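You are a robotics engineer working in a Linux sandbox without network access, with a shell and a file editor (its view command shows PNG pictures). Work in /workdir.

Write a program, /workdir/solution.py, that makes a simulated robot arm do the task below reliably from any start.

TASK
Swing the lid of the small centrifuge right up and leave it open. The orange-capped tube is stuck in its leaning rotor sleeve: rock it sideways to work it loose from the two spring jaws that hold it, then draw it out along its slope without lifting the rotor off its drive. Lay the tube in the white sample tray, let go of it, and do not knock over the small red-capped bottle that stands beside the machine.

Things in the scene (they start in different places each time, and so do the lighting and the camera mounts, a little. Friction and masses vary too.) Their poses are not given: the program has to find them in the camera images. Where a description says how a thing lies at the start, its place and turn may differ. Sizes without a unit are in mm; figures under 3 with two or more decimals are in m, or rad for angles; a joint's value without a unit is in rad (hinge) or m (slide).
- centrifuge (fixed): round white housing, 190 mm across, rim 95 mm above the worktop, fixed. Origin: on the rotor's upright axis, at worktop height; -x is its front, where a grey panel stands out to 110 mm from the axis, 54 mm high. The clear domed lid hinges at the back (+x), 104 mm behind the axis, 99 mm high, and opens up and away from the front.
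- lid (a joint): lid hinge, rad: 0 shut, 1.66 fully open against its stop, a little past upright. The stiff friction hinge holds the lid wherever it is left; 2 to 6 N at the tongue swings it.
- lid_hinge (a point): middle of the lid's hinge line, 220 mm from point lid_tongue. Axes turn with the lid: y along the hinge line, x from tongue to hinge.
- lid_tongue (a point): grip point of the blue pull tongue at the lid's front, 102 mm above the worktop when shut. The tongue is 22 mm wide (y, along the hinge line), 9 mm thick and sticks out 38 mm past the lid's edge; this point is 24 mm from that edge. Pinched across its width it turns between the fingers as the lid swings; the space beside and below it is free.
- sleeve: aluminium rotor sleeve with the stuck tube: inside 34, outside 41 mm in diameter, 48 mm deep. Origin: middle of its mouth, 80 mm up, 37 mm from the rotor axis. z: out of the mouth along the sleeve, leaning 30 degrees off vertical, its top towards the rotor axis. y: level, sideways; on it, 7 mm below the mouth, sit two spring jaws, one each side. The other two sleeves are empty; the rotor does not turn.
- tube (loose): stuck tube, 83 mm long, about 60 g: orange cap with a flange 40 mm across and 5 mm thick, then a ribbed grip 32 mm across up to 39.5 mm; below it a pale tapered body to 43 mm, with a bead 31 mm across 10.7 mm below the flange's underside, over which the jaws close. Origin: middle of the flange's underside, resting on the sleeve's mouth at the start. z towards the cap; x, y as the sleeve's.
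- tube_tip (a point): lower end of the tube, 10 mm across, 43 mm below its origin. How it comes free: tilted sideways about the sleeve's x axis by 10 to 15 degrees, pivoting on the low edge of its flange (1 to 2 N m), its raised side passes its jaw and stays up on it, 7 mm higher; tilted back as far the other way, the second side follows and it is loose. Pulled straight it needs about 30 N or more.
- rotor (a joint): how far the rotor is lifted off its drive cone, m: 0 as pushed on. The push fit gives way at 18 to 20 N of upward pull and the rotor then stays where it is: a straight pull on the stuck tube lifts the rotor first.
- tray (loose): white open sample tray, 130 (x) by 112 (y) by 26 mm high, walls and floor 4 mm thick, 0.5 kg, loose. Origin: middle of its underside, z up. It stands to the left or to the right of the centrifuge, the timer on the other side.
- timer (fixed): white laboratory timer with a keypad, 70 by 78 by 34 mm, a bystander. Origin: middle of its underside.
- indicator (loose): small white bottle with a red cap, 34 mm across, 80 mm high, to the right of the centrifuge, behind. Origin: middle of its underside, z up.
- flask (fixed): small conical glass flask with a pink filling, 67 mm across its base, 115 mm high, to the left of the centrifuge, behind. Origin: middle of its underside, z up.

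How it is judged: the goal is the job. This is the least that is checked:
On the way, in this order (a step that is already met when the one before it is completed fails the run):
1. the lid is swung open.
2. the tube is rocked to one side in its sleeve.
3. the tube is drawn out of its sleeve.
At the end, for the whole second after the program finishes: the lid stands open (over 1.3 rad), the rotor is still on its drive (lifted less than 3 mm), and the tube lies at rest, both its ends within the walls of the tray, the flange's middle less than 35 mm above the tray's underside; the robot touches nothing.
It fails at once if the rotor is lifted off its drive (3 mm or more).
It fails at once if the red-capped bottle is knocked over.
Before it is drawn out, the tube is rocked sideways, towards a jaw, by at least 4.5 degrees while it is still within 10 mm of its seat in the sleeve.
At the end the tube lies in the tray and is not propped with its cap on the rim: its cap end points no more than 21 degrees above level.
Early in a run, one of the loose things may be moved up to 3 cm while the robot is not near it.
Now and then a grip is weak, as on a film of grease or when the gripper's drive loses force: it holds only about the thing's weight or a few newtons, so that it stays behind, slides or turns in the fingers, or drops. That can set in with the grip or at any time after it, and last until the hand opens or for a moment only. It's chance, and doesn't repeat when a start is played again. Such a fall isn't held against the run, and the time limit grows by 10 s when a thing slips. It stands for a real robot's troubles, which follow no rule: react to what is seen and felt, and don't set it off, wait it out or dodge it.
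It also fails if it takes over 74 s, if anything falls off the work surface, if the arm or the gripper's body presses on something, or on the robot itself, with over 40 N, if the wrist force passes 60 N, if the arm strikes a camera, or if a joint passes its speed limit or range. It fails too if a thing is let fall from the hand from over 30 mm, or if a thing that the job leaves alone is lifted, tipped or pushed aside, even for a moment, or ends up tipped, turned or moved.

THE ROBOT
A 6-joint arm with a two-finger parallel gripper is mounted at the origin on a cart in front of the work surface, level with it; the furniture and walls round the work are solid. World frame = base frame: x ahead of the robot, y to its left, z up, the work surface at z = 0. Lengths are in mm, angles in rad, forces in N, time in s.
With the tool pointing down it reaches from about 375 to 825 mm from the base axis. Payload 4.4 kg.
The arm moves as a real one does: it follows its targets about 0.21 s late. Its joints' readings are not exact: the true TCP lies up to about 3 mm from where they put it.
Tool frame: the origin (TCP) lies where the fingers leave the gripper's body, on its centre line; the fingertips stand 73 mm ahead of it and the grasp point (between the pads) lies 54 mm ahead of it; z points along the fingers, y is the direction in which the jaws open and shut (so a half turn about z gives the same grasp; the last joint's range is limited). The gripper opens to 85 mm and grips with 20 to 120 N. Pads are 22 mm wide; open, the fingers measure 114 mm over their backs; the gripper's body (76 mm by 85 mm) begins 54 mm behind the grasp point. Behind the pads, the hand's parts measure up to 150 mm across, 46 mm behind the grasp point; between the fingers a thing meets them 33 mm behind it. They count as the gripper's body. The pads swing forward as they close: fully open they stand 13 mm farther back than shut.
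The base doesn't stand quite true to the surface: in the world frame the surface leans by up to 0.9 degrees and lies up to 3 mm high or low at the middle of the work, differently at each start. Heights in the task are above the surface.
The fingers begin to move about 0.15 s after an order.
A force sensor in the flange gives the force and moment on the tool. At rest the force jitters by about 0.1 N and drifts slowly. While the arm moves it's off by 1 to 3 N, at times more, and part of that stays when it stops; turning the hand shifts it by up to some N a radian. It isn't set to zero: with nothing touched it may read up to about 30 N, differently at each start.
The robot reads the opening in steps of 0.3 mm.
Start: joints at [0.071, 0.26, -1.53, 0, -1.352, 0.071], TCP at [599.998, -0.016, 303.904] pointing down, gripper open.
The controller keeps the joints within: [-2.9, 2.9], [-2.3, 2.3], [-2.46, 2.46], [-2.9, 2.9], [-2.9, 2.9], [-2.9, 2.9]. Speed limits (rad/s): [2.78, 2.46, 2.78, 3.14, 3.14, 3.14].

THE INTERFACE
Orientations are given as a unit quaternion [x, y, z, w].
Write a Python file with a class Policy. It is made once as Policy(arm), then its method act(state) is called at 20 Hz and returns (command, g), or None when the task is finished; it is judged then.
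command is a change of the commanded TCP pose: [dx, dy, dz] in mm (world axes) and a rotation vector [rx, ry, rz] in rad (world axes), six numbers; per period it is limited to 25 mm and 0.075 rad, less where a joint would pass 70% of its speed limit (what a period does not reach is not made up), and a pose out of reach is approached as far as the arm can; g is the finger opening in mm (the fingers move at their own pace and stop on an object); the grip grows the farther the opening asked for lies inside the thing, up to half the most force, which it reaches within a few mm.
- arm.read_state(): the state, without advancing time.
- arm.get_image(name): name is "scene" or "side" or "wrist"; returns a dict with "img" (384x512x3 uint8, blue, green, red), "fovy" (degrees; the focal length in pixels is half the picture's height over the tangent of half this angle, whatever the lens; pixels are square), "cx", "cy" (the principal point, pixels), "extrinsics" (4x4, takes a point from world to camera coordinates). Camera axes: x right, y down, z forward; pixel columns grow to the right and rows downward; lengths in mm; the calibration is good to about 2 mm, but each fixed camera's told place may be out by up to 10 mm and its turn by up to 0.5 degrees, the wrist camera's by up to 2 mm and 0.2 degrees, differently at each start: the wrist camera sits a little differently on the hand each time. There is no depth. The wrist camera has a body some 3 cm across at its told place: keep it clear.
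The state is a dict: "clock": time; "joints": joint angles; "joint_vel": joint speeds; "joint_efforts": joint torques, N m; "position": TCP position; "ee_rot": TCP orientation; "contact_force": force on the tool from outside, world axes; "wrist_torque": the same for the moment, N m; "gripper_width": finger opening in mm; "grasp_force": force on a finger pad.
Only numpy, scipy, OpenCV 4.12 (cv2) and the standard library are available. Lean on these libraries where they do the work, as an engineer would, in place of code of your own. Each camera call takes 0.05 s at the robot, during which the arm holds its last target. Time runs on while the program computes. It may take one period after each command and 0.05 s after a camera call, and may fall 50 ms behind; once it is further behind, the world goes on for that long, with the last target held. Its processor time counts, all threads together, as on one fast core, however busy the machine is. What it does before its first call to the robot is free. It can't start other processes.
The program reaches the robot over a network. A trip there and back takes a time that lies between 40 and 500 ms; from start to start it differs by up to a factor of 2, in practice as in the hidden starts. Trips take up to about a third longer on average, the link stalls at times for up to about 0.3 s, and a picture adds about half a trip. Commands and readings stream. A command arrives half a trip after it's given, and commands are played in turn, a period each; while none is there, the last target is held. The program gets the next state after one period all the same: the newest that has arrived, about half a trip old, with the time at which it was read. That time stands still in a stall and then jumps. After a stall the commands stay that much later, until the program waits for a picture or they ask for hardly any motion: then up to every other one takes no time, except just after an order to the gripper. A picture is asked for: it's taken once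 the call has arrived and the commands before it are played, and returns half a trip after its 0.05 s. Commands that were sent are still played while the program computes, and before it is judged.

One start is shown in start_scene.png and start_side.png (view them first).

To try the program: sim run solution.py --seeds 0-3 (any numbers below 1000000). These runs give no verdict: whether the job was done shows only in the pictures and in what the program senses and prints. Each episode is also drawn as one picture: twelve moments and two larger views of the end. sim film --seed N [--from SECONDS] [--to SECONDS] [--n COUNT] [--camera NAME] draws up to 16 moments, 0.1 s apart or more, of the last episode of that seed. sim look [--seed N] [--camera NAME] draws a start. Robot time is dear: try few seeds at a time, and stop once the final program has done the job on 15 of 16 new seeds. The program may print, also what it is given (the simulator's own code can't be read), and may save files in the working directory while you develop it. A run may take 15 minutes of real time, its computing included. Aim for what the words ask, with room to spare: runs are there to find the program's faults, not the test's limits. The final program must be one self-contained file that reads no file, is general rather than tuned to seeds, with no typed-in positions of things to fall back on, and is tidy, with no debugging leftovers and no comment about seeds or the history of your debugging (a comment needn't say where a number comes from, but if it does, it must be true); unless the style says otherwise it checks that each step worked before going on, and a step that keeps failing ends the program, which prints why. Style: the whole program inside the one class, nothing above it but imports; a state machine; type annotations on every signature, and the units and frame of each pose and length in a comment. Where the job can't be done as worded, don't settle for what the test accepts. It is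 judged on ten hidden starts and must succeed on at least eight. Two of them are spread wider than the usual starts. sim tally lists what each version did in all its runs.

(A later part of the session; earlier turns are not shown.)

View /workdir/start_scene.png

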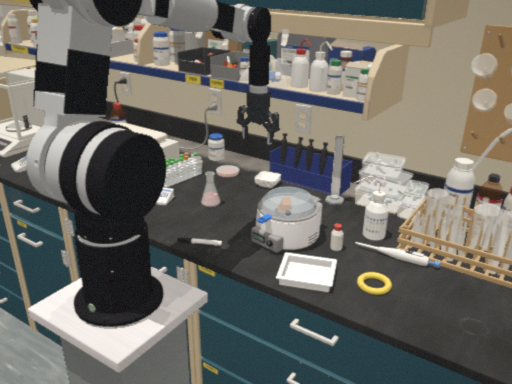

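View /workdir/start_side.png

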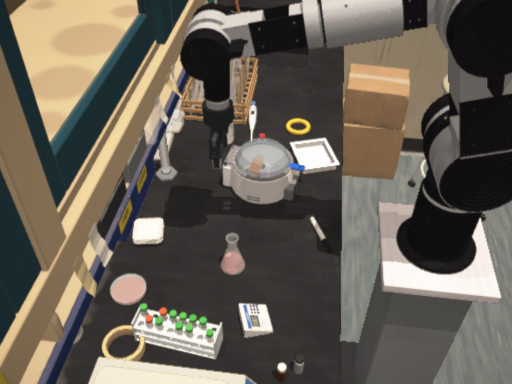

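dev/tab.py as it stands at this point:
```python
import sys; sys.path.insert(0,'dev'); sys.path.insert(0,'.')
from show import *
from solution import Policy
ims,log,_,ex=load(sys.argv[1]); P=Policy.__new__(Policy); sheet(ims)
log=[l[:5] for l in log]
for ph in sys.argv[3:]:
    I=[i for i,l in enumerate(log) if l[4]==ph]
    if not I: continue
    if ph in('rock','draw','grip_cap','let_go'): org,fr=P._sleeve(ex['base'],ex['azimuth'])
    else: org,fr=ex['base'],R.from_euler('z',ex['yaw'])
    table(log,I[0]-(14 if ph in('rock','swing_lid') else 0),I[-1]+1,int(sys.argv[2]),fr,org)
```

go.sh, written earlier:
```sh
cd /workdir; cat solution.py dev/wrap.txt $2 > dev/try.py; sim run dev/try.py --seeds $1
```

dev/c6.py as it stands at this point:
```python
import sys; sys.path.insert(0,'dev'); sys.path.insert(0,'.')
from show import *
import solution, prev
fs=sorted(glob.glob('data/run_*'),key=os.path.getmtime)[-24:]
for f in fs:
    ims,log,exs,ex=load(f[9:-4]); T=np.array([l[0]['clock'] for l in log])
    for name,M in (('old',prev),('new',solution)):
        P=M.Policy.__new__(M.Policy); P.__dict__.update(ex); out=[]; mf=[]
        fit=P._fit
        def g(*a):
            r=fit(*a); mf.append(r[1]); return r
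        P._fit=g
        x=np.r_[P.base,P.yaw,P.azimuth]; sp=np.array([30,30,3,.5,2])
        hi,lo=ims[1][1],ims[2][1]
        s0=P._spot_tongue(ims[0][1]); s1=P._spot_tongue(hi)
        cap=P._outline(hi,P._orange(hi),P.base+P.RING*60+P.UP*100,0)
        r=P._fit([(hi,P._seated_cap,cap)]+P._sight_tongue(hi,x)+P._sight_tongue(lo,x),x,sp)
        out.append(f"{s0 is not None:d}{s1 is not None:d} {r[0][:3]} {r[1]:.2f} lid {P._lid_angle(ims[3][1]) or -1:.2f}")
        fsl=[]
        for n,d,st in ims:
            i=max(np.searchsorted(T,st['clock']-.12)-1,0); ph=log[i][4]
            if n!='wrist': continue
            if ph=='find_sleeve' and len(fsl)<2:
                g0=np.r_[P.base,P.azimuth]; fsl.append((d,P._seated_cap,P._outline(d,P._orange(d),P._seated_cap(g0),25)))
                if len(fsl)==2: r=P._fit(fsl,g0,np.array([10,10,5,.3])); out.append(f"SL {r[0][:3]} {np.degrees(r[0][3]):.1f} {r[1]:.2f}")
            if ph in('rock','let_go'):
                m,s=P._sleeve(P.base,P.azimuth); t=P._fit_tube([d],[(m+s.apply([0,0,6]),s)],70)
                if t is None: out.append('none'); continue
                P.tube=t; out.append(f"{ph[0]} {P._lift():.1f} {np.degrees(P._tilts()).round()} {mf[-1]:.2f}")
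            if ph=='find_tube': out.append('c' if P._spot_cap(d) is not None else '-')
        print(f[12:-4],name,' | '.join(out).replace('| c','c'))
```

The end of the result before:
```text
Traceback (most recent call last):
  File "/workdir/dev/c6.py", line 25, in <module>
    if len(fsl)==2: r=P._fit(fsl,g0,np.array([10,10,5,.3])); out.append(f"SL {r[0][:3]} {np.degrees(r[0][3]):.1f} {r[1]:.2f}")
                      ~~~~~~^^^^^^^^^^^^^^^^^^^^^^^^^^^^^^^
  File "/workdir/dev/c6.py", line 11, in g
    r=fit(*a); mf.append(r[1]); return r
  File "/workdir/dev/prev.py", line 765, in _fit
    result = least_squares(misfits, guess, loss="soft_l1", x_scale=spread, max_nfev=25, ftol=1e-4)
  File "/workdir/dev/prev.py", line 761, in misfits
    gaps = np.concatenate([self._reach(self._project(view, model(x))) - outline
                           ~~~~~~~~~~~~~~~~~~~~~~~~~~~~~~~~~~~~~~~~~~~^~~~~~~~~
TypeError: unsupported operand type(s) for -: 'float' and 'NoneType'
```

```bash
cd /workdir && python3 - <<'E'
s=open('dev/c6.py').read()
s=s.replace("for n,d,st in ims:\n            i=","G=[l[0]['clock'] for l in log if l[4]=='grip_cap']; SL=[st['clock'] for n,d,st in ims if G and st['clock']<G[0]+.7][-2:]\n        for n,d,st in ims:\n            i=").replace("if ph=='find_sleeve' and len(fsl)<2:","if st['clock'] in SL:").replace("if ph in('rock','let_go'):","if ph in('rock','let_go') or (ph=='draw' and log[max(i-8,0)][4]=='rock') or (ph=='grip_cap' and log[max(i-8,0)][4]=='let_go'):").replace('[-24:]','[-20:]')
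open('dev/c6.py','w').write(s)
E
python3 dev/c6.py
```

```text
367367 old 11 [583.2  61.6  -5.8] 0.51 lid 0.66 | SL [583.9  62.1  -5.4] 38.0 0.83 | d 12.1 [-1.0 -5.0] 0.37 c c
367367 new 11 [583.3  61.5  -6.2] 0.51 lid 0.66 | SL [583.9  62.2  -5.5] 38.0 0.85 | d 12.1 [-1.0 -4.0] 0.36 c c
490832 old 11 [536.9 -76.6  -1.8] 0.56 lid 1.61 | SL [537.9 -77.0  -3.2] 49.2 0.43 | g 8.7 [16.0 -4.0] 0.21 | g 7.7 [ 17.0 -12.0] 0.18 | d 11.4 [ 1.0 -3.0] 0.27 c c
490832 new 11 [536.8 -76.5  -2.3] 0.53 lid 1.61 | SL [537.9 -77.0  -3.3] 49.2 0.41 | g 8.4 [17.0 -4.0] 0.21 | g 7.5 [ 17.0 -12.0] 0.19 | d 11.1 [ 1.0 -4.0] 0.30 c c
646607 old 11 [558.0  16.1  -2.6] 0.45 lid 1.61 | SL [557.6  16.1  -2.2] 60.2 0.33 | d 12.4 [-1.0 -3.0] 0.32 | l 7.8 [ -4.0 -19.0] 0.20 | g 6.8 [ -4.0 -19.0] 0.21 | g 6.6 [  3.0 -19.0] 0.21 | d 12.7 [-1.0 -0.0] 0.25 c c
646607 new 11 [558.1  16.1  -2.8] 0.46 lid 1.61 | SL [557.5  16.2  -2.7] 60.1 0.32 | d 12.1 [-1.0 -4.0] 0.35 | l 7.7 [ -4.0 -18.0] 0.23 | g 6.8 [ -4.0 -19.0] 0.20 | g 6.5 [  3.0 -19.0] 0.20 | d 12.7 [-0.0  1.0] 0.31 c c
915651 old 11 [583.2  61.6  -5.8] 0.51 lid 0.90 | SL [583.9  62.1  -5.4] 38.0 0.84 | d 12.8 [-0.0 -3.0] 0.39 c c
915651 new 11 [583.3  61.5  -6.2] 0.51 lid 0.90 | SL [583.9  62.2  -5.5] 38.0 0.85 | d 12.8 [-0.0 -3.0] 0.36 c c
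056037 old 11 [549.6  44.4  -4.4] 0.64 lid 1.63 | SL [549.0  44.0  -7.4] 59.2 0.32 | g 1.7 [ 0.0  2.0] 0.18 | d 12.4 [-1.0 -3.0] 0.29 | l 8.9 [ -3.0 -17.0] 0.24 | g 7.8 [ -4.0 -19.0] 0.23 | d 9.5 [-0.0 -0.0] 0.25 c c
056037 new 11 [549.6  44.5  -4.7] 0.63 lid 1.63 | SL [548.9  44.1  -7.6] 59.1 0.30 | g 1.8 [ 0.0  2.0] 0.17 | d 12.0 [-1.0 -4.0] 0.31 | l 8.9 [ -3.0 -17.0] 0.24 | g 7.8 [ -4.0 -19.0] 0.23 | d 9.6 [-0.0  1.0] 0.23 c c
206302 old 11 [585.7 -29.1  -7.1] 0.51 lid 1.63 | SL [587.5 -28.3  -7.0] 76.0 0.65 | g -0.4 [ 0.0  1.0] 0.18 | g 0.5 [ 1.0  1.0] 0.23 | g 8.4 [17.0 -3.0] 0.16
206302 new 11 [586.0 -29.1  -7.2] 0.51 lid 1.63 | SL [587.5 -28.3  -7.0] 76.0 0.65 | g -0.2 [ 0.0  1.0] 0.17 | g 0.7 [ 1.0  2.0] 0.20 | g 8.5 [17.0 -3.0] 0.14
632804 old 11 [583.8  61.7  -5.9] 0.57 lid 1.63 | SL [583.9  62.6  -5.0] 37.4 0.67 | g 0.4 [ 1.0  1.0] 0.26 | g 6.8 [ 18.0 -13.0] 0.21 | d 10.8 [ 0.0 -3.0] 0.32 c c c c
632804 new 11 [583.7  61.8  -6.1] 0.57 lid 1.63 | SL [583.9  62.6  -5.2] 37.4 0.69 | g 0.4 [ 0.0  1.0] 0.23 | g 6.7 [ 18.0 -13.0] 0.20 | d 10.8 [ 0.0 -2.0] 0.32 c c c c
834636 old 11 [586.5 -29.2  -6.7] 0.50 lid 1.63 | SL [587.7 -28.6  -6.4] 76.4 0.56 | g 7.5 [17.0 -3.0] 0.22
834636 new 11 [586.6 -29.2  -7.2] 0.48 lid 1.64 | SL [587.4 -28.2  -7.9] 75.9 0.40 | g 6.2 [18.0 -5.0] 0.20
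077629 old 11 [586.0 -29.1  -6.8] 0.41 lid 1.60 | SL [587.8 -28.6  -6.6] 76.7 0.49 | g 7.3 [-17.0  -5.0] 0.35 | d 10.6 [-1.0 -6.0] 0.24 c c c c c c c c c c c c c c c c c c c c c c c c
077629 new 11 [586.0 -29.0  -7.2] 0.40 lid 1.60 | SL [587.4 -28.2  -7.9] 76.0 0.37 | g 6.7 [-18.0  -6.0] 0.21 | d 10.5 [-0.0 -6.0] 0.26 c c c c c c c c c c c c c c c c c c c c c c c c
228001 old 11 [ 586.7 -121.1   -3.5] 0.44 lid 1.62
228001 new 11 [ 586.8 -121.1   -3.7] 0.48 lid 1.62
229385 old 11 [598.7 -43.0  -2.9] 0.50 lid 1.58 | SL [599.9 -45.0  -0.2] 65.3 0.97 | d 12.8 [-0.0 -2.0] 0.30 c c c c
229385 new 11 [598.7 -42.9  -3.2] 0.48 lid 1.58 | SL [599.4 -44.2  -3.2] 64.0 0.45 | d 12.2 [-0.0 -3.0] 0.28 c c c c
492443 old 11 [ 586.8 -121.1   -3.4] 0.44 lid 1.61 | SL [ 586.0 -120.4   -2.2] 57.0 0.57 | d 10.3 [-0.0 -3.0] 0.31 c c
492443 new 11 [ 586.8 -121.1   -3.6] 0.48 lid 1.61 | SL [ 586.0 -120.4   -2.4] 57.0 0.57 | d 10.0 [ 0.0 -3.0] 0.35 c c
654989 old 11 [552.7 -76.8  -7.1] 0.36 lid 1.60 | SL [554.2 -77.4  -7.0] 58.8 0.35 | d 12.1 [ 0.0 -1.0] 0.34 c c
654989 new 11 [552.7 -76.8  -7.2] 0.37 lid 1.60 | SL [554.2 -77.3  -7.1] 58.8 0.34 | d 11.3 [-0.0 -3.0] 0.33 c c
655170 old 11 [ 574.5 -124.0   -7.5] 0.41 lid 1.21 | SL [ 574.7 -124.9   -6.2] 53.1 0.31 | d 11.1 [ 0.0 -2.0] 0.28 c c
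655170 new 11 [ 574.4 -123.9   -7.6] 0.37 lid 1.21 | SL [ 574.6 -124.8   -6.4] 52.8 0.28 | d 10.6 [ 0.0 -3.0] 0.32 c c
654985 old 11 [586.4 -50.5  -8.3] 0.46 lid 1.66 | SL [586.4 -49.5  -7.9] 53.7 0.75 | g 0.5 [ 0.0  1.0] 0.32 | g 0.6 [ 0.0  1.0] 0.27 | d 10.0 [-1.0 -6.0] 0.45 c c
654985 new 11 [586.4 -50.5  -8.4] 0.45 lid 1.65 | SL [586.4 -49.4  -8.1] 53.6 0.77 | g -0.3 [ 0.0  1.0] 0.26 | g 0.4 [ 0.0  1.0] 0.24 | d 10.0 [-0.0 -5.0] 0.46 c c
654986 old 11 [ 521.2 -139.1   -9.3] 0.46 lid 1.61 | SL [ 522.6 -139.0   -8.9] 69.2 0.29 | d 12.0 [ 0.0 -4.0] 0.27 c c c c c c c c c c c c c c c c c c c c c c c c c c c c c c
654986 new 11 [ 521.2 -139.0   -9.9] 0.43 lid 1.61 | SL [ 522.6 -138.9   -9.1] 69.1 0.27 | d 11.8 [ 0.0 -4.0] 0.28 c c c c c c c c c c c c c c c c c c c c c c c c c c c c c c
955236 old 11 [ 574.5 -124.0   -7.5] 0.41 lid 1.61 | SL [ 574.7 -124.9   -6.2] 53.0 0.31 | d 11.0 [ 0.0 -2.0] 0.29 c c
955236 new 11 [ 574.4 -123.9   -7.6] 0.37 lid 1.61 | SL [ 574.6 -124.8   -6.4] 52.8 0.29 | d 10.5 [ 0.0 -3.0] 0.31 c c
955327 old 11 [556.6 -75.4  -4.8] 0.44 lid 1.66 | SL [556.3 -75.4  -3.9] 45.9 0.33 | d 10.3 [ 0.0 -4.0] 0.28 c c
955327 new 11 [556.6 -75.4  -5.2] 0.38 lid 1.66 | SL [556.3 -75.4  -4.2] 45.9 0.30 | d 10.0 [ 0.0 -4.0] 0.29 c c
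955320 old 11 [571.4  79.8  -3.3] 0.45 lid 1.64 | SL [573.0  79.8  -4.5] 58.1 0.54 | g 7.9 [ 18.0 -14.0] 0.23 | d 10.5 [ 0.0 -1.0] 0.29 c c
955320 new 11 [571.4  79.9  -3.7] 0.46 lid 1.64 | SL [573.1  79.8  -4.7] 58.1 0.51 | g 7.9 [ 18.0 -14.0] 0.22 | d 10.5 [ 0.0 -1.0] 0.27 c c
955149 old 11 [551.6  64.8  -4.4] 0.34 lid 1.65 | SL [551.9  63.4  -2.4] 46.2 0.81 | l 8.4 [-0.0 -2.0] 0.27 | g 0.3 [ 3.0  1.0] 1.24 | g 17.0 [-4.0 17.0] 1.20 | g 16.2 [-4.0 15.0] 1.30 | l 6.7 [ 1.0 -8.0] 1.43 | g 5.0 [ -4.0 -18.0] 0.22 | g 4.8 [ 17.0 -13.0] 0.23 | d 11.1 [ 1.0 -3.0] 0.26
955149 new 11 [551.6  64.8  -4.6] 0.31 lid 1.65 | SL [551.9  64.1  -4.9] 45.5 0.42 | l 8.0 [-0.0 -3.0] 0.31 | g 5.5 [  4.0  16.0] 0.23 | g 6.0 [-10.0  17.0] 0.22 | g 5.6 [-10.0  15.0] 0.22 | l 3.6 [-1.0 -2.0] 0.40 | g 5.0 [ -4.0 -18.0] 0.22 | g 4.7 [ 17.0 -13.0] 0.25 | d 10.9 [ 0.0 -3.0] 0.27
```

```bash
cd /workdir && bash dev/go.sh 107-110
```

```text
seed 107: ran (53.03 s, 0.66 s of it while the program computed)
  peaks (forces smoothed over 0.04 s; joint_speed as a share of its limit): {'wrist_N': 30.93, 'joint_speed': 0.48}
  printed:
    log 220302446
      [2.7] survey [558.55 -79.59  -7.27] yaw 5.5 az 74.3 [0.39, 0.46]
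      [5.6] grip_tongue  
      [11.7] swing_lid |F|max 33 Fz -13.1..13.0  
      [14.4] check_lid lid 1.63 [('tray', [379.0, 295.0], 170, 0.98)]
      [17.0] find_tray  [('tray', [359.0, 273.0], 165, 0.97)]
      [21.9] find_sleeve [559.6  -79.37  -7.  ] yaw 5.5 az 77.2 [0.44]
      [25.8] grip_cap |F|max 3 Fz -1.2..1.3 held [0. 0. 0.] pitch 10 
      [35.0] rock |F|max 16 Fz -9.6..13.2 tube@sleeve [-0.21 -1.19 11.78] tilt 0.4 held [-2.58 -0.09  1.23] pitch 13 [0.38, 0.38, 0.38]
      [37.1] draw |F|max 4 Fz -1.6..0.3 tube@sleeve [ 0.03  0.18 52.89] tilt 0.2 held [-2.24 -0.05  1.63] pitch 12 [0.32, 0.32, 0.32]
      [41.7] carry  
      [47.8] lay |F|max 22 Fz -2.4..21.3 held [-2.73  0.58  1.92] pitch 13 [0.29, 0.29, 0.29]
    Done at 51.2 s: the lid is open and the tube lies in the tray.
      [51.2] find_tube tip [-29.89  21.43  27.68] top [ 33.99 -30.17  19.68] elev -5.6 [('tray', [361.0, 273.0], 165, 0.85), 1.89, 1.88, 0.49, 0.5, 1.78, 1.79, 2.28, 2.27]
seed 108: ran (52.46 s, 0.51 s of it while the program computed)
  peaks (forces smoothed over 0.04 s; joint_speed as a share of its limit): {'wrist_N': 30.78, 'joint_speed': 0.47}
  printed:
    log 220302468
      [2.6] survey [562.21 -69.9   -5.88] yaw -3.5 az 62.5 [0.23, 0.34]
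      [5.3] grip_tongue  
      [11.4] swing_lid |F|max 31 Fz -17.6..18.3  
      [14.2] check_lid lid 1.62 [('tray', [362.0, -340.0], 80, 0.93)]
      [16.4] find_tray  [('tray', [328.0, -354.0], 168, 0.75)]
      [20.6] find_sleeve [563.21 -70.48  -2.94] yaw -3.5 az 64.8 [0.37]
      [24.3] grip_cap |F|max 3 Fz -0.8..1.5 held [-0. -0. -0.] pitch 10 
      [35.9] rock |F|max 23 Fz -13.8..15.6 tube@sleeve [-2.83 -3.32 12.47] tilt -0.2 held [-1.99 -0.53  1.97] pitch 14 [0.28, 0.28, 0.28]
      [38.3] draw |F|max 8 Fz -1.3..2.4 tube@sleeve [ 0.22 -0.3  54.06] tilt 0.1 held [-1.65 -0.33  1.92] pitch 13 [0.22, 0.22, 0.22]
      [41.2] carry  
      [47.5] lay |F|max 17 Fz -1.5..16.7 held [-2.03 -0.84  2.31] pitch 13 [0.26, 0.26, 0.26]
    Done at 50.7 s: the lid is open and the tube lies in the tray.
      [50.7] find_tube tip [-23.17 -29.62  25.6 ] top [25.51 36.4  16.81] elev -6.1 [('tray', [328.0, -354.0], 168, 0.67), 2.24, 2.24, 1.75, 1.75, 0.55, 0.54, 1.8, 1.8]
seed 109: ran (49.83 s, 0.55 s of it while the program computed)
  peaks (forces smoothed over 0.04 s; joint_speed as a share of its limit): {'wrist_N': 34.87, 'joint_speed': 0.45}
  printed:
    log 220302431
      [2.5] survey [593.41  33.34  -5.77] yaw -3.8 az 48.6 [0.33, 0.34]
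      [5.0] grip_tongue  
      [11.1] swing_lid |F|max 36 Fz -18.1..21.9  
      [14.1] check_lid lid 1.58 [('tray', [553.0, -272.0], 110, 0.86)]
      [16.1] find_tray  [('tray', [543.0, -280.0], 24, 0.98)]
      [20.2] find_sleeve [594.29  34.96  -5.41] yaw -3.8 az 50.2 [0.69]
      [24.3] grip_cap |F|max 3 Fz -1.2..0.9 held [-0. -0.  0.] pitch 10 
      [34.1] rock |F|max 23 Fz -11.7..18.6 tube@sleeve [ 1.16 -1.51 13.44] tilt 0.5 held [-0.09  1.34 -0.12] pitch 12 [0.27, 0.27, 0.27]
      [36.0] draw |F|max 2 Fz -1.6..0.0 tube@sleeve [ 1.12 -0.75 53.78] tilt -0.4 held [0.01 1.61 0.17] pitch 12 [0.27, 0.27, 0.27]
      [38.8] carry  
      [44.5] lay |F|max 18 Fz -2.3..17.4 held [-0.43  1.1   0.09] pitch 12 [0.27, 0.27, 0.27]
    Done at 48.1 s: the lid is open and the tube lies in the tray.
      [48.1] find_tube tip [27.3  20.12 32.27] top [-36.32 -31.96  25.41] elev -4.8 [('tray', [545.0, -278.0], 24, 0.85), 1.91, 2.24, 2.29, 1.89, 1.89, 0.57, 0.57, 1.91]
seed 110: ran (52.73 s, 0.47 s of it while the program computed)
  peaks (forces smoothed over 0.04 s; joint_speed as a share of its limit): {'wrist_N': 27.32, 'joint_speed': 0.47}
  printed:
    log 220302431
      [2.8] survey [587.64  18.28  -2.84] yaw 0.0 az 62.0 [0.2, 0.4]
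      [5.5] grip_tongue  
      [11.6] swing_lid |F|max 27 Fz -12.3..13.7  
      [14.5] check_lid lid 1.61 [('tray', [368.0, 233.0], 160, 0.97)]
      [16.6] find_tray  [('tray', [374.0, 239.0], 159, 0.98)]
      [20.9] find_sleeve [586.85  17.75  -2.72] yaw 0.0 az 61.7 [0.32]
      [25.1] grip_cap |F|max 3 Fz -0.9..1.4 held [0. 0. 0.] pitch 10 
      [34.8] rock |F|max 19 Fz -11.6..16.0 tube@sleeve [ 0.2  -1.19 10.08] tilt -0.1 held [-2.29 -0.56  1.95] pitch 15 [0.34, 0.34, 0.34]
      [36.9] draw |F|max 10 Fz -2.4..9.2 tube@sleeve [ 0.26 -0.25 53.37] tilt -0.1 held [-2.52 -0.81  2.68] pitch 15 [0.34, 0.34, 0.34]
      [41.2] carry  
      [47.5] lay |F|max 18 Fz -2.1..17.7 held [-2.71 -0.29  2.53] pitch 15 [0.28, 0.28, 0.28]
    Done at 51.0 s: the lid is open and the tube lies in the tray.
      [51.0] find_tube tip [-29.45  23.91  26.54] top [ 36.48 -24.73  16.85] elev -6.7 [('tray', [374.0, 241.0], 159, 0.88), 1.95, 1.94, 0.51, 0.51, 1.81, 1.81, 2.29, 2.25]
seed 107 drawn, picture: /workdir/pics/film_33_107.png
seed 108 drawn, picture: /workdir/pics/film_33_108.png
seed 109 drawn, picture: /workdir/pics/film_33_109.png
seed 110 drawn, picture: /workdir/pics/film_33_110.png
4 run
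```

View /workdir/pics/film_33_108.png

```bash
cd /workdir && python3 dev/tab.py 220302468 6 rock
```

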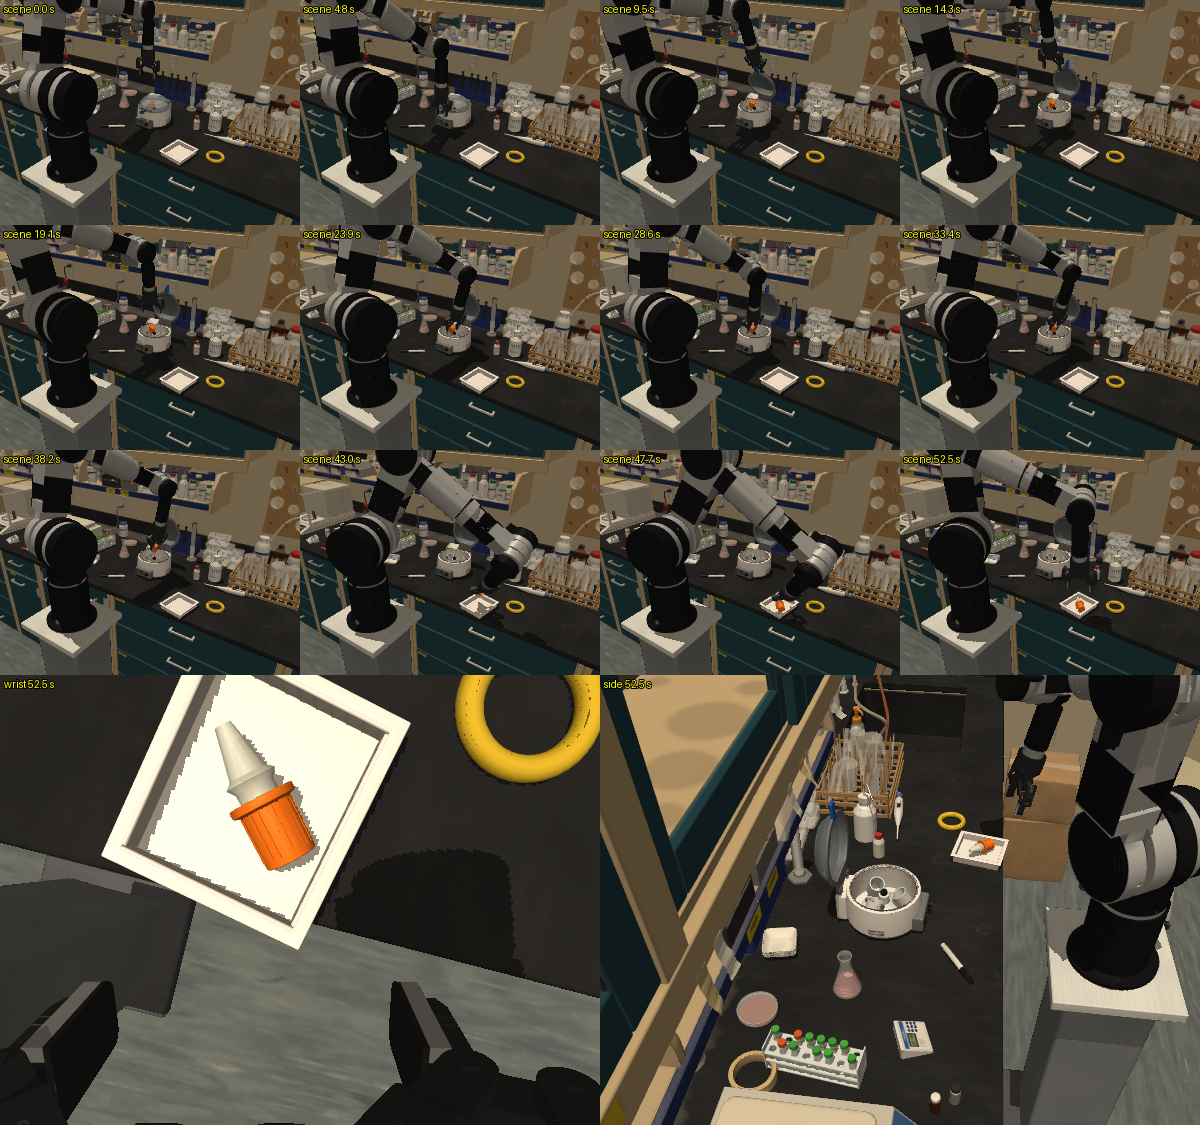

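```text
23.63 cmd    0.0   -0.2   27.8   0.0 | err   -1.5    0.7   -2.8 rot    1.9    0.0   -0.1 | F   -0.1   -0.5   -0.3 M    0.00    0.00    0.00 | w 54.1 g 0 grip_cap
23.93 cmd    0.0    0.4   28.3  -1.3 | err    1.1   -1.5    0.8 rot    0.2   -0.1    0.1 | F   -0.0   -0.4   -0.7 M    0.01   -0.00   -0.01 | w 54.1 g 0 grip_cap
24.23 cmd    0.0    1.1   28.7  -2.7 | err    0.1   -0.7   -0.6 rot   -1.1   -0.0   -0.0 | F    0.0   -0.1    0.2 M    0.02    0.01   -0.01 | w 40.7 g 0 grip_cap
24.52 cmd   -0.0    2.1   29.2  -4.4 | err    0.6   -1.2   -0.2 rot   -2.4   -0.1    0.0 | F    0.2    0.0   -0.2 M    0.16   -0.01   -0.02 | w 30.6 g 60 rock
24.83 cmd    0.0    3.1   29.7  -6.2 | err    0.4   -1.2   -0.3 rot   -4.1   -0.1   -0.0 | F    2.1    0.0   -4.7 M    0.69   -0.41   -0.00 | w 30.6 g 60 rock
25.13 cmd   -0.0    4.0   29.8  -7.6 | err    0.5   -1.1    0.1 rot   -5.9   -0.1   -0.0 | F    1.5   -1.4   -8.9 M    0.53   -0.46    0.02 | w 30.6 g 60 rock
25.43 cmd   -0.0    4.6   29.8  -8.8 | err    0.5   -0.7    0.3 rot   -7.3   -0.1    0.0 | F    1.4   -0.2   -7.5 M    0.76   -0.30   -0.01 | w 30.6 g 60 rock
25.73 cmd    0.0    5.7   30.3 -10.5 | err    0.5   -1.4   -0.0 rot   -8.5   -0.1   -0.0 | F    3.7    7.5    9.7 M    2.17   -0.15   -0.21 | w 30.6 g 62 rock
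26.03 cmd    0.0    7.0   31.0 -12.3 | err    0.7   -2.1    0.1 rot  -10.3   -0.1   -0.1 | F   -2.6    7.4    9.5 M    1.14    0.97   -0.39 | w 30.6 g 62 rock
26.33 cmd   -0.1    8.2   31.6 -14.1 | err    1.1   -2.2    0.0 rot  -12.1   -0.2   -0.2 | F   -5.9    2.1    6.3 M    0.31    1.56   -0.41 | w 30.6 g 61 rock
26.63 cmd   -0.4    8.3   31.9 -14.3 | err    1.6   -1.0    0.1 rot  -13.9   -0.3   -0.3 | F   -9.0    0.5    3.9 M   -0.08    2.00   -0.53 | w 30.6 g 61 rock
26.93 cmd   -0.7    7.7   32.3 -13.5 | err    2.1   -0.3    0.6 rot  -14.6   -0.3   -0.2 | F   -8.9   -8.3   -0.4 M   -1.60    1.93   -0.35 | w 30.6 g 60 rock
27.23 cmd   -1.0    6.7   32.8 -12.4 | err    2.6    1.6   -0.2 rot  -14.3   -0.3   -0.1 | F   -9.0  -13.8   -7.2 M   -2.29    1.80   -0.20 | w 30.6 g 60 rock
27.53 cmd   -1.4    6.1   32.8 -11.9 | err    3.0    1.6   -0.6 rot  -13.1   -0.2    0.0 | F   -9.7   -6.7   -0.7 M   -1.30    2.10   -0.39 | w 30.6 g 61 rock
27.83 cmd   -1.6    5.2   33.2 -10.9 | err    3.0    2.4   -0.6 rot  -12.6   -0.2    0.1 | F   -7.1  -12.4   -9.0 M   -2.08    1.36   -0.08 | w 30.6 g 60 rock
28.13 cmd   -1.8    4.2   33.7  -9.5 | err    2.7    1.6   -0.7 rot  -11.5   -0.1    0.1 | F   -2.7   -1.5   11.2 M   -0.84    0.88   -0.15 | w 30.6 g 62 rock
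28.43 cmd   -1.9    3.1   34.2  -8.2 | err    3.0    2.1   -0.2 rot  -10.4   -0.1    0.2 | F   -4.3  -12.2   -8.6 M   -2.23    0.72    0.11 | w 30.6 g 60 rock
28.73 cmd   -1.9    1.6   35.2  -5.8 | err    2.5    2.1   -1.2 rot   -8.8   -0.1    0.2 | F    1.5   -1.1    8.9 M   -0.81    0.03    0.01 | w 30.6 g 62 rock
29.03 cmd   -2.0   -0.0   36.3  -3.2 | err    3.2    2.5   -0.6 rot   -6.8   -0.1    0.2 | F   -1.4   -3.2    3.4 M   -0.62    0.39    0.01 | w 30.6 g 62 rock
29.33 cmd   -2.0   -1.8   37.4  -0.3 | err    3.1    3.3   -1.6 rot   -4.1   -0.1    0.1 | F   -2.1   -2.8    2.1 M   -0.59    0.40    0.03 | w 30.6 g 62 rock
29.63 cmd   -2.0   -3.4   38.4   2.6 | err    2.1    2.4   -1.6 rot   -0.9   -0.2   -0.1 | F    1.3    0.2   -1.0 M    0.04    0.02   -0.02 | w 30.6 g 61 rock
29.93 cmd   -2.0   -5.0   39.2   5.4 | err    1.1    1.8   -1.1 rot    2.1   -0.2   -0.1 | F    5.5    0.3   -1.6 M    0.02   -1.00   -0.04 | w 30.6 g 61 rock
30.23 cmd   -1.9   -6.4   39.8   8.0 | err    0.5    1.1    0.0 rot    4.9   -0.1    0.0 | F    3.7    1.3    2.3 M   -0.08   -0.54   -0.02 | w 30.6 g 62 rock
30.53 cmd   -1.9   -7.7   39.7  10.2 | err    0.3    1.3    0.4 rot    7.5   -0.1   -0.0 | F    2.2   -0.3    1.9 M   -0.11   -0.37   -0.01 | w 30.6 g 62 rock
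30.83 cmd   -1.9   -8.7   39.5  11.9 | err    0.3    1.0    0.5 rot    9.8   -0.0   -0.0 | F    1.7    0.2    1.2 M   -0.12   -0.19    0.01 | w 30.6 g 62 rock
31.13 cmd   -1.9   -9.3   39.4  13.0 | err    0.4    0.6    0.5 rot   11.6   -0.1   -0.0 | F    1.3    0.2    0.7 M   -0.14   -0.15    0.03 | w 30.6 g 62 rock
31.43 cmd   -1.9   -9.6   39.3  13.5 | err    0.4    0.1    0.5 rot   12.8   -0.1   -0.0 | F    1.4    0.0    0.6 M   -0.16   -0.13    0.03 | w 30.6 g 62 rock
31.73 cmd   -1.9   -9.3   39.4  13.0 | err    0.4   -0.5    0.4 rot   13.4   -0.1   -0.0 | F    1.4    0.1    0.9 M   -0.16   -0.12    0.03 | w 30.6 g 62 rock
32.03 cmd   -1.9   -8.4   39.6  11.5 | err    0.4   -1.4    0.2 rot   13.4   -0.1   -0.0 | F    0.8    0.2    0.5 M   -0.17   -0.09    0.05 | w 30.6 g 62 rock
32.33 cmd   -1.8   -7.1   39.9   9.2 | err   -0.5   -2.7    0.4 rot   12.0   -0.0    0.1 | F    3.3    0.9    1.0 M   -0.01   -0.62   -0.11 | w 30.6 g 62 rock
32.62 cmd   -1.3   -5.6   39.9   6.5 | err   -2.0   -3.4    1.6 rot    9.6    0.1    0.0 | F   14.8   -1.0  -11.5 M   -0.78   -3.40   -0.44 | w 30.6 g 61 rock
32.93 cmd   -0.6   -4.1   39.6   3.8 | err   -2.8   -4.0    2.5 rot    6.9    0.0   -0.0 | F   17.1   -2.9  -10.7 M   -0.90   -3.80   -0.33 | w 30.6 g 61 rock
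33.23 cmd   -0.0   -2.8   39.3   1.5 | err   -3.0   -3.8    3.0 rot    4.2    0.1   -0.0 | F   13.5   -3.3   -8.8 M   -0.65   -2.96   -0.12 | w 30.6 g 61 rock
33.53 cmd    0.4   -2.0   39.1  -0.1 | err   -3.2   -3.2    3.2 rot    1.8    0.1    0.0 | F    9.7   -2.4   -6.4 M   -0.47   -2.23   -0.01 | w 30.6 g 61 rock
33.83 cmd    0.7   -1.8   38.9  -0.5 | err   -3.2   -2.4    3.3 rot    0.2    0.2    0.0 | F    8.0   -1.7   -5.4 M   -0.39   -1.76    0.05 | w 30.6 g 61 rock
34.13 cmd    0.7   -1.8   38.9  -0.5 | err   -3.0   -1.8    3.3 rot   -0.5    0.2    0.0 | F    7.5   -0.4   -2.0 M   -0.11   -1.52    0.01 | w 30.6 g 62 rock
34.43 cmd    0.7   -1.8   38.9  -0.5 | err   -3.2   -2.0    3.2 rot   -0.6    0.2    0.0 | F    7.1   -0.9   -1.7 M   -0.12   -1.49    0.01 | w 30.6 g 62 rock
34.73 cmd    0.7   -1.8   38.9  -0.5 | err   -3.1   -2.0    3.1 rot   -0.6    0.2    0.0 | F    7.4   -0.8   -1.7 M   -0.13   -1.49    0.03 | w 30.6 g 62 rock
35.02 cmd    0.7   -1.8   38.9  -0.5 | err   -3.2   -1.9    3.1 rot   -0.6    0.2    0.0 | F    7.0   -0.9   -1.6 M   -0.14   -1.50    0.02 | w 30.6 g 62 rock
35.33 cmd    0.7   -1.8   38.9  -0.5 | err   -3.2   -2.0    3.2 rot   -0.6    0.2    0.0 | F    7.1   -0.8   -1.8 M   -0.13   -1.50    0.01 | w 30.6 g 62 rock
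35.63 cmd    0.7   -1.8   38.9  -0.5 | err   -3.1   -2.0    3.1 rot   -0.6    0.2    0.0 | F    6.8   -0.7   -1.7 M   -0.12   -1.49    0.01 | w 30.6 g 62 rock
```

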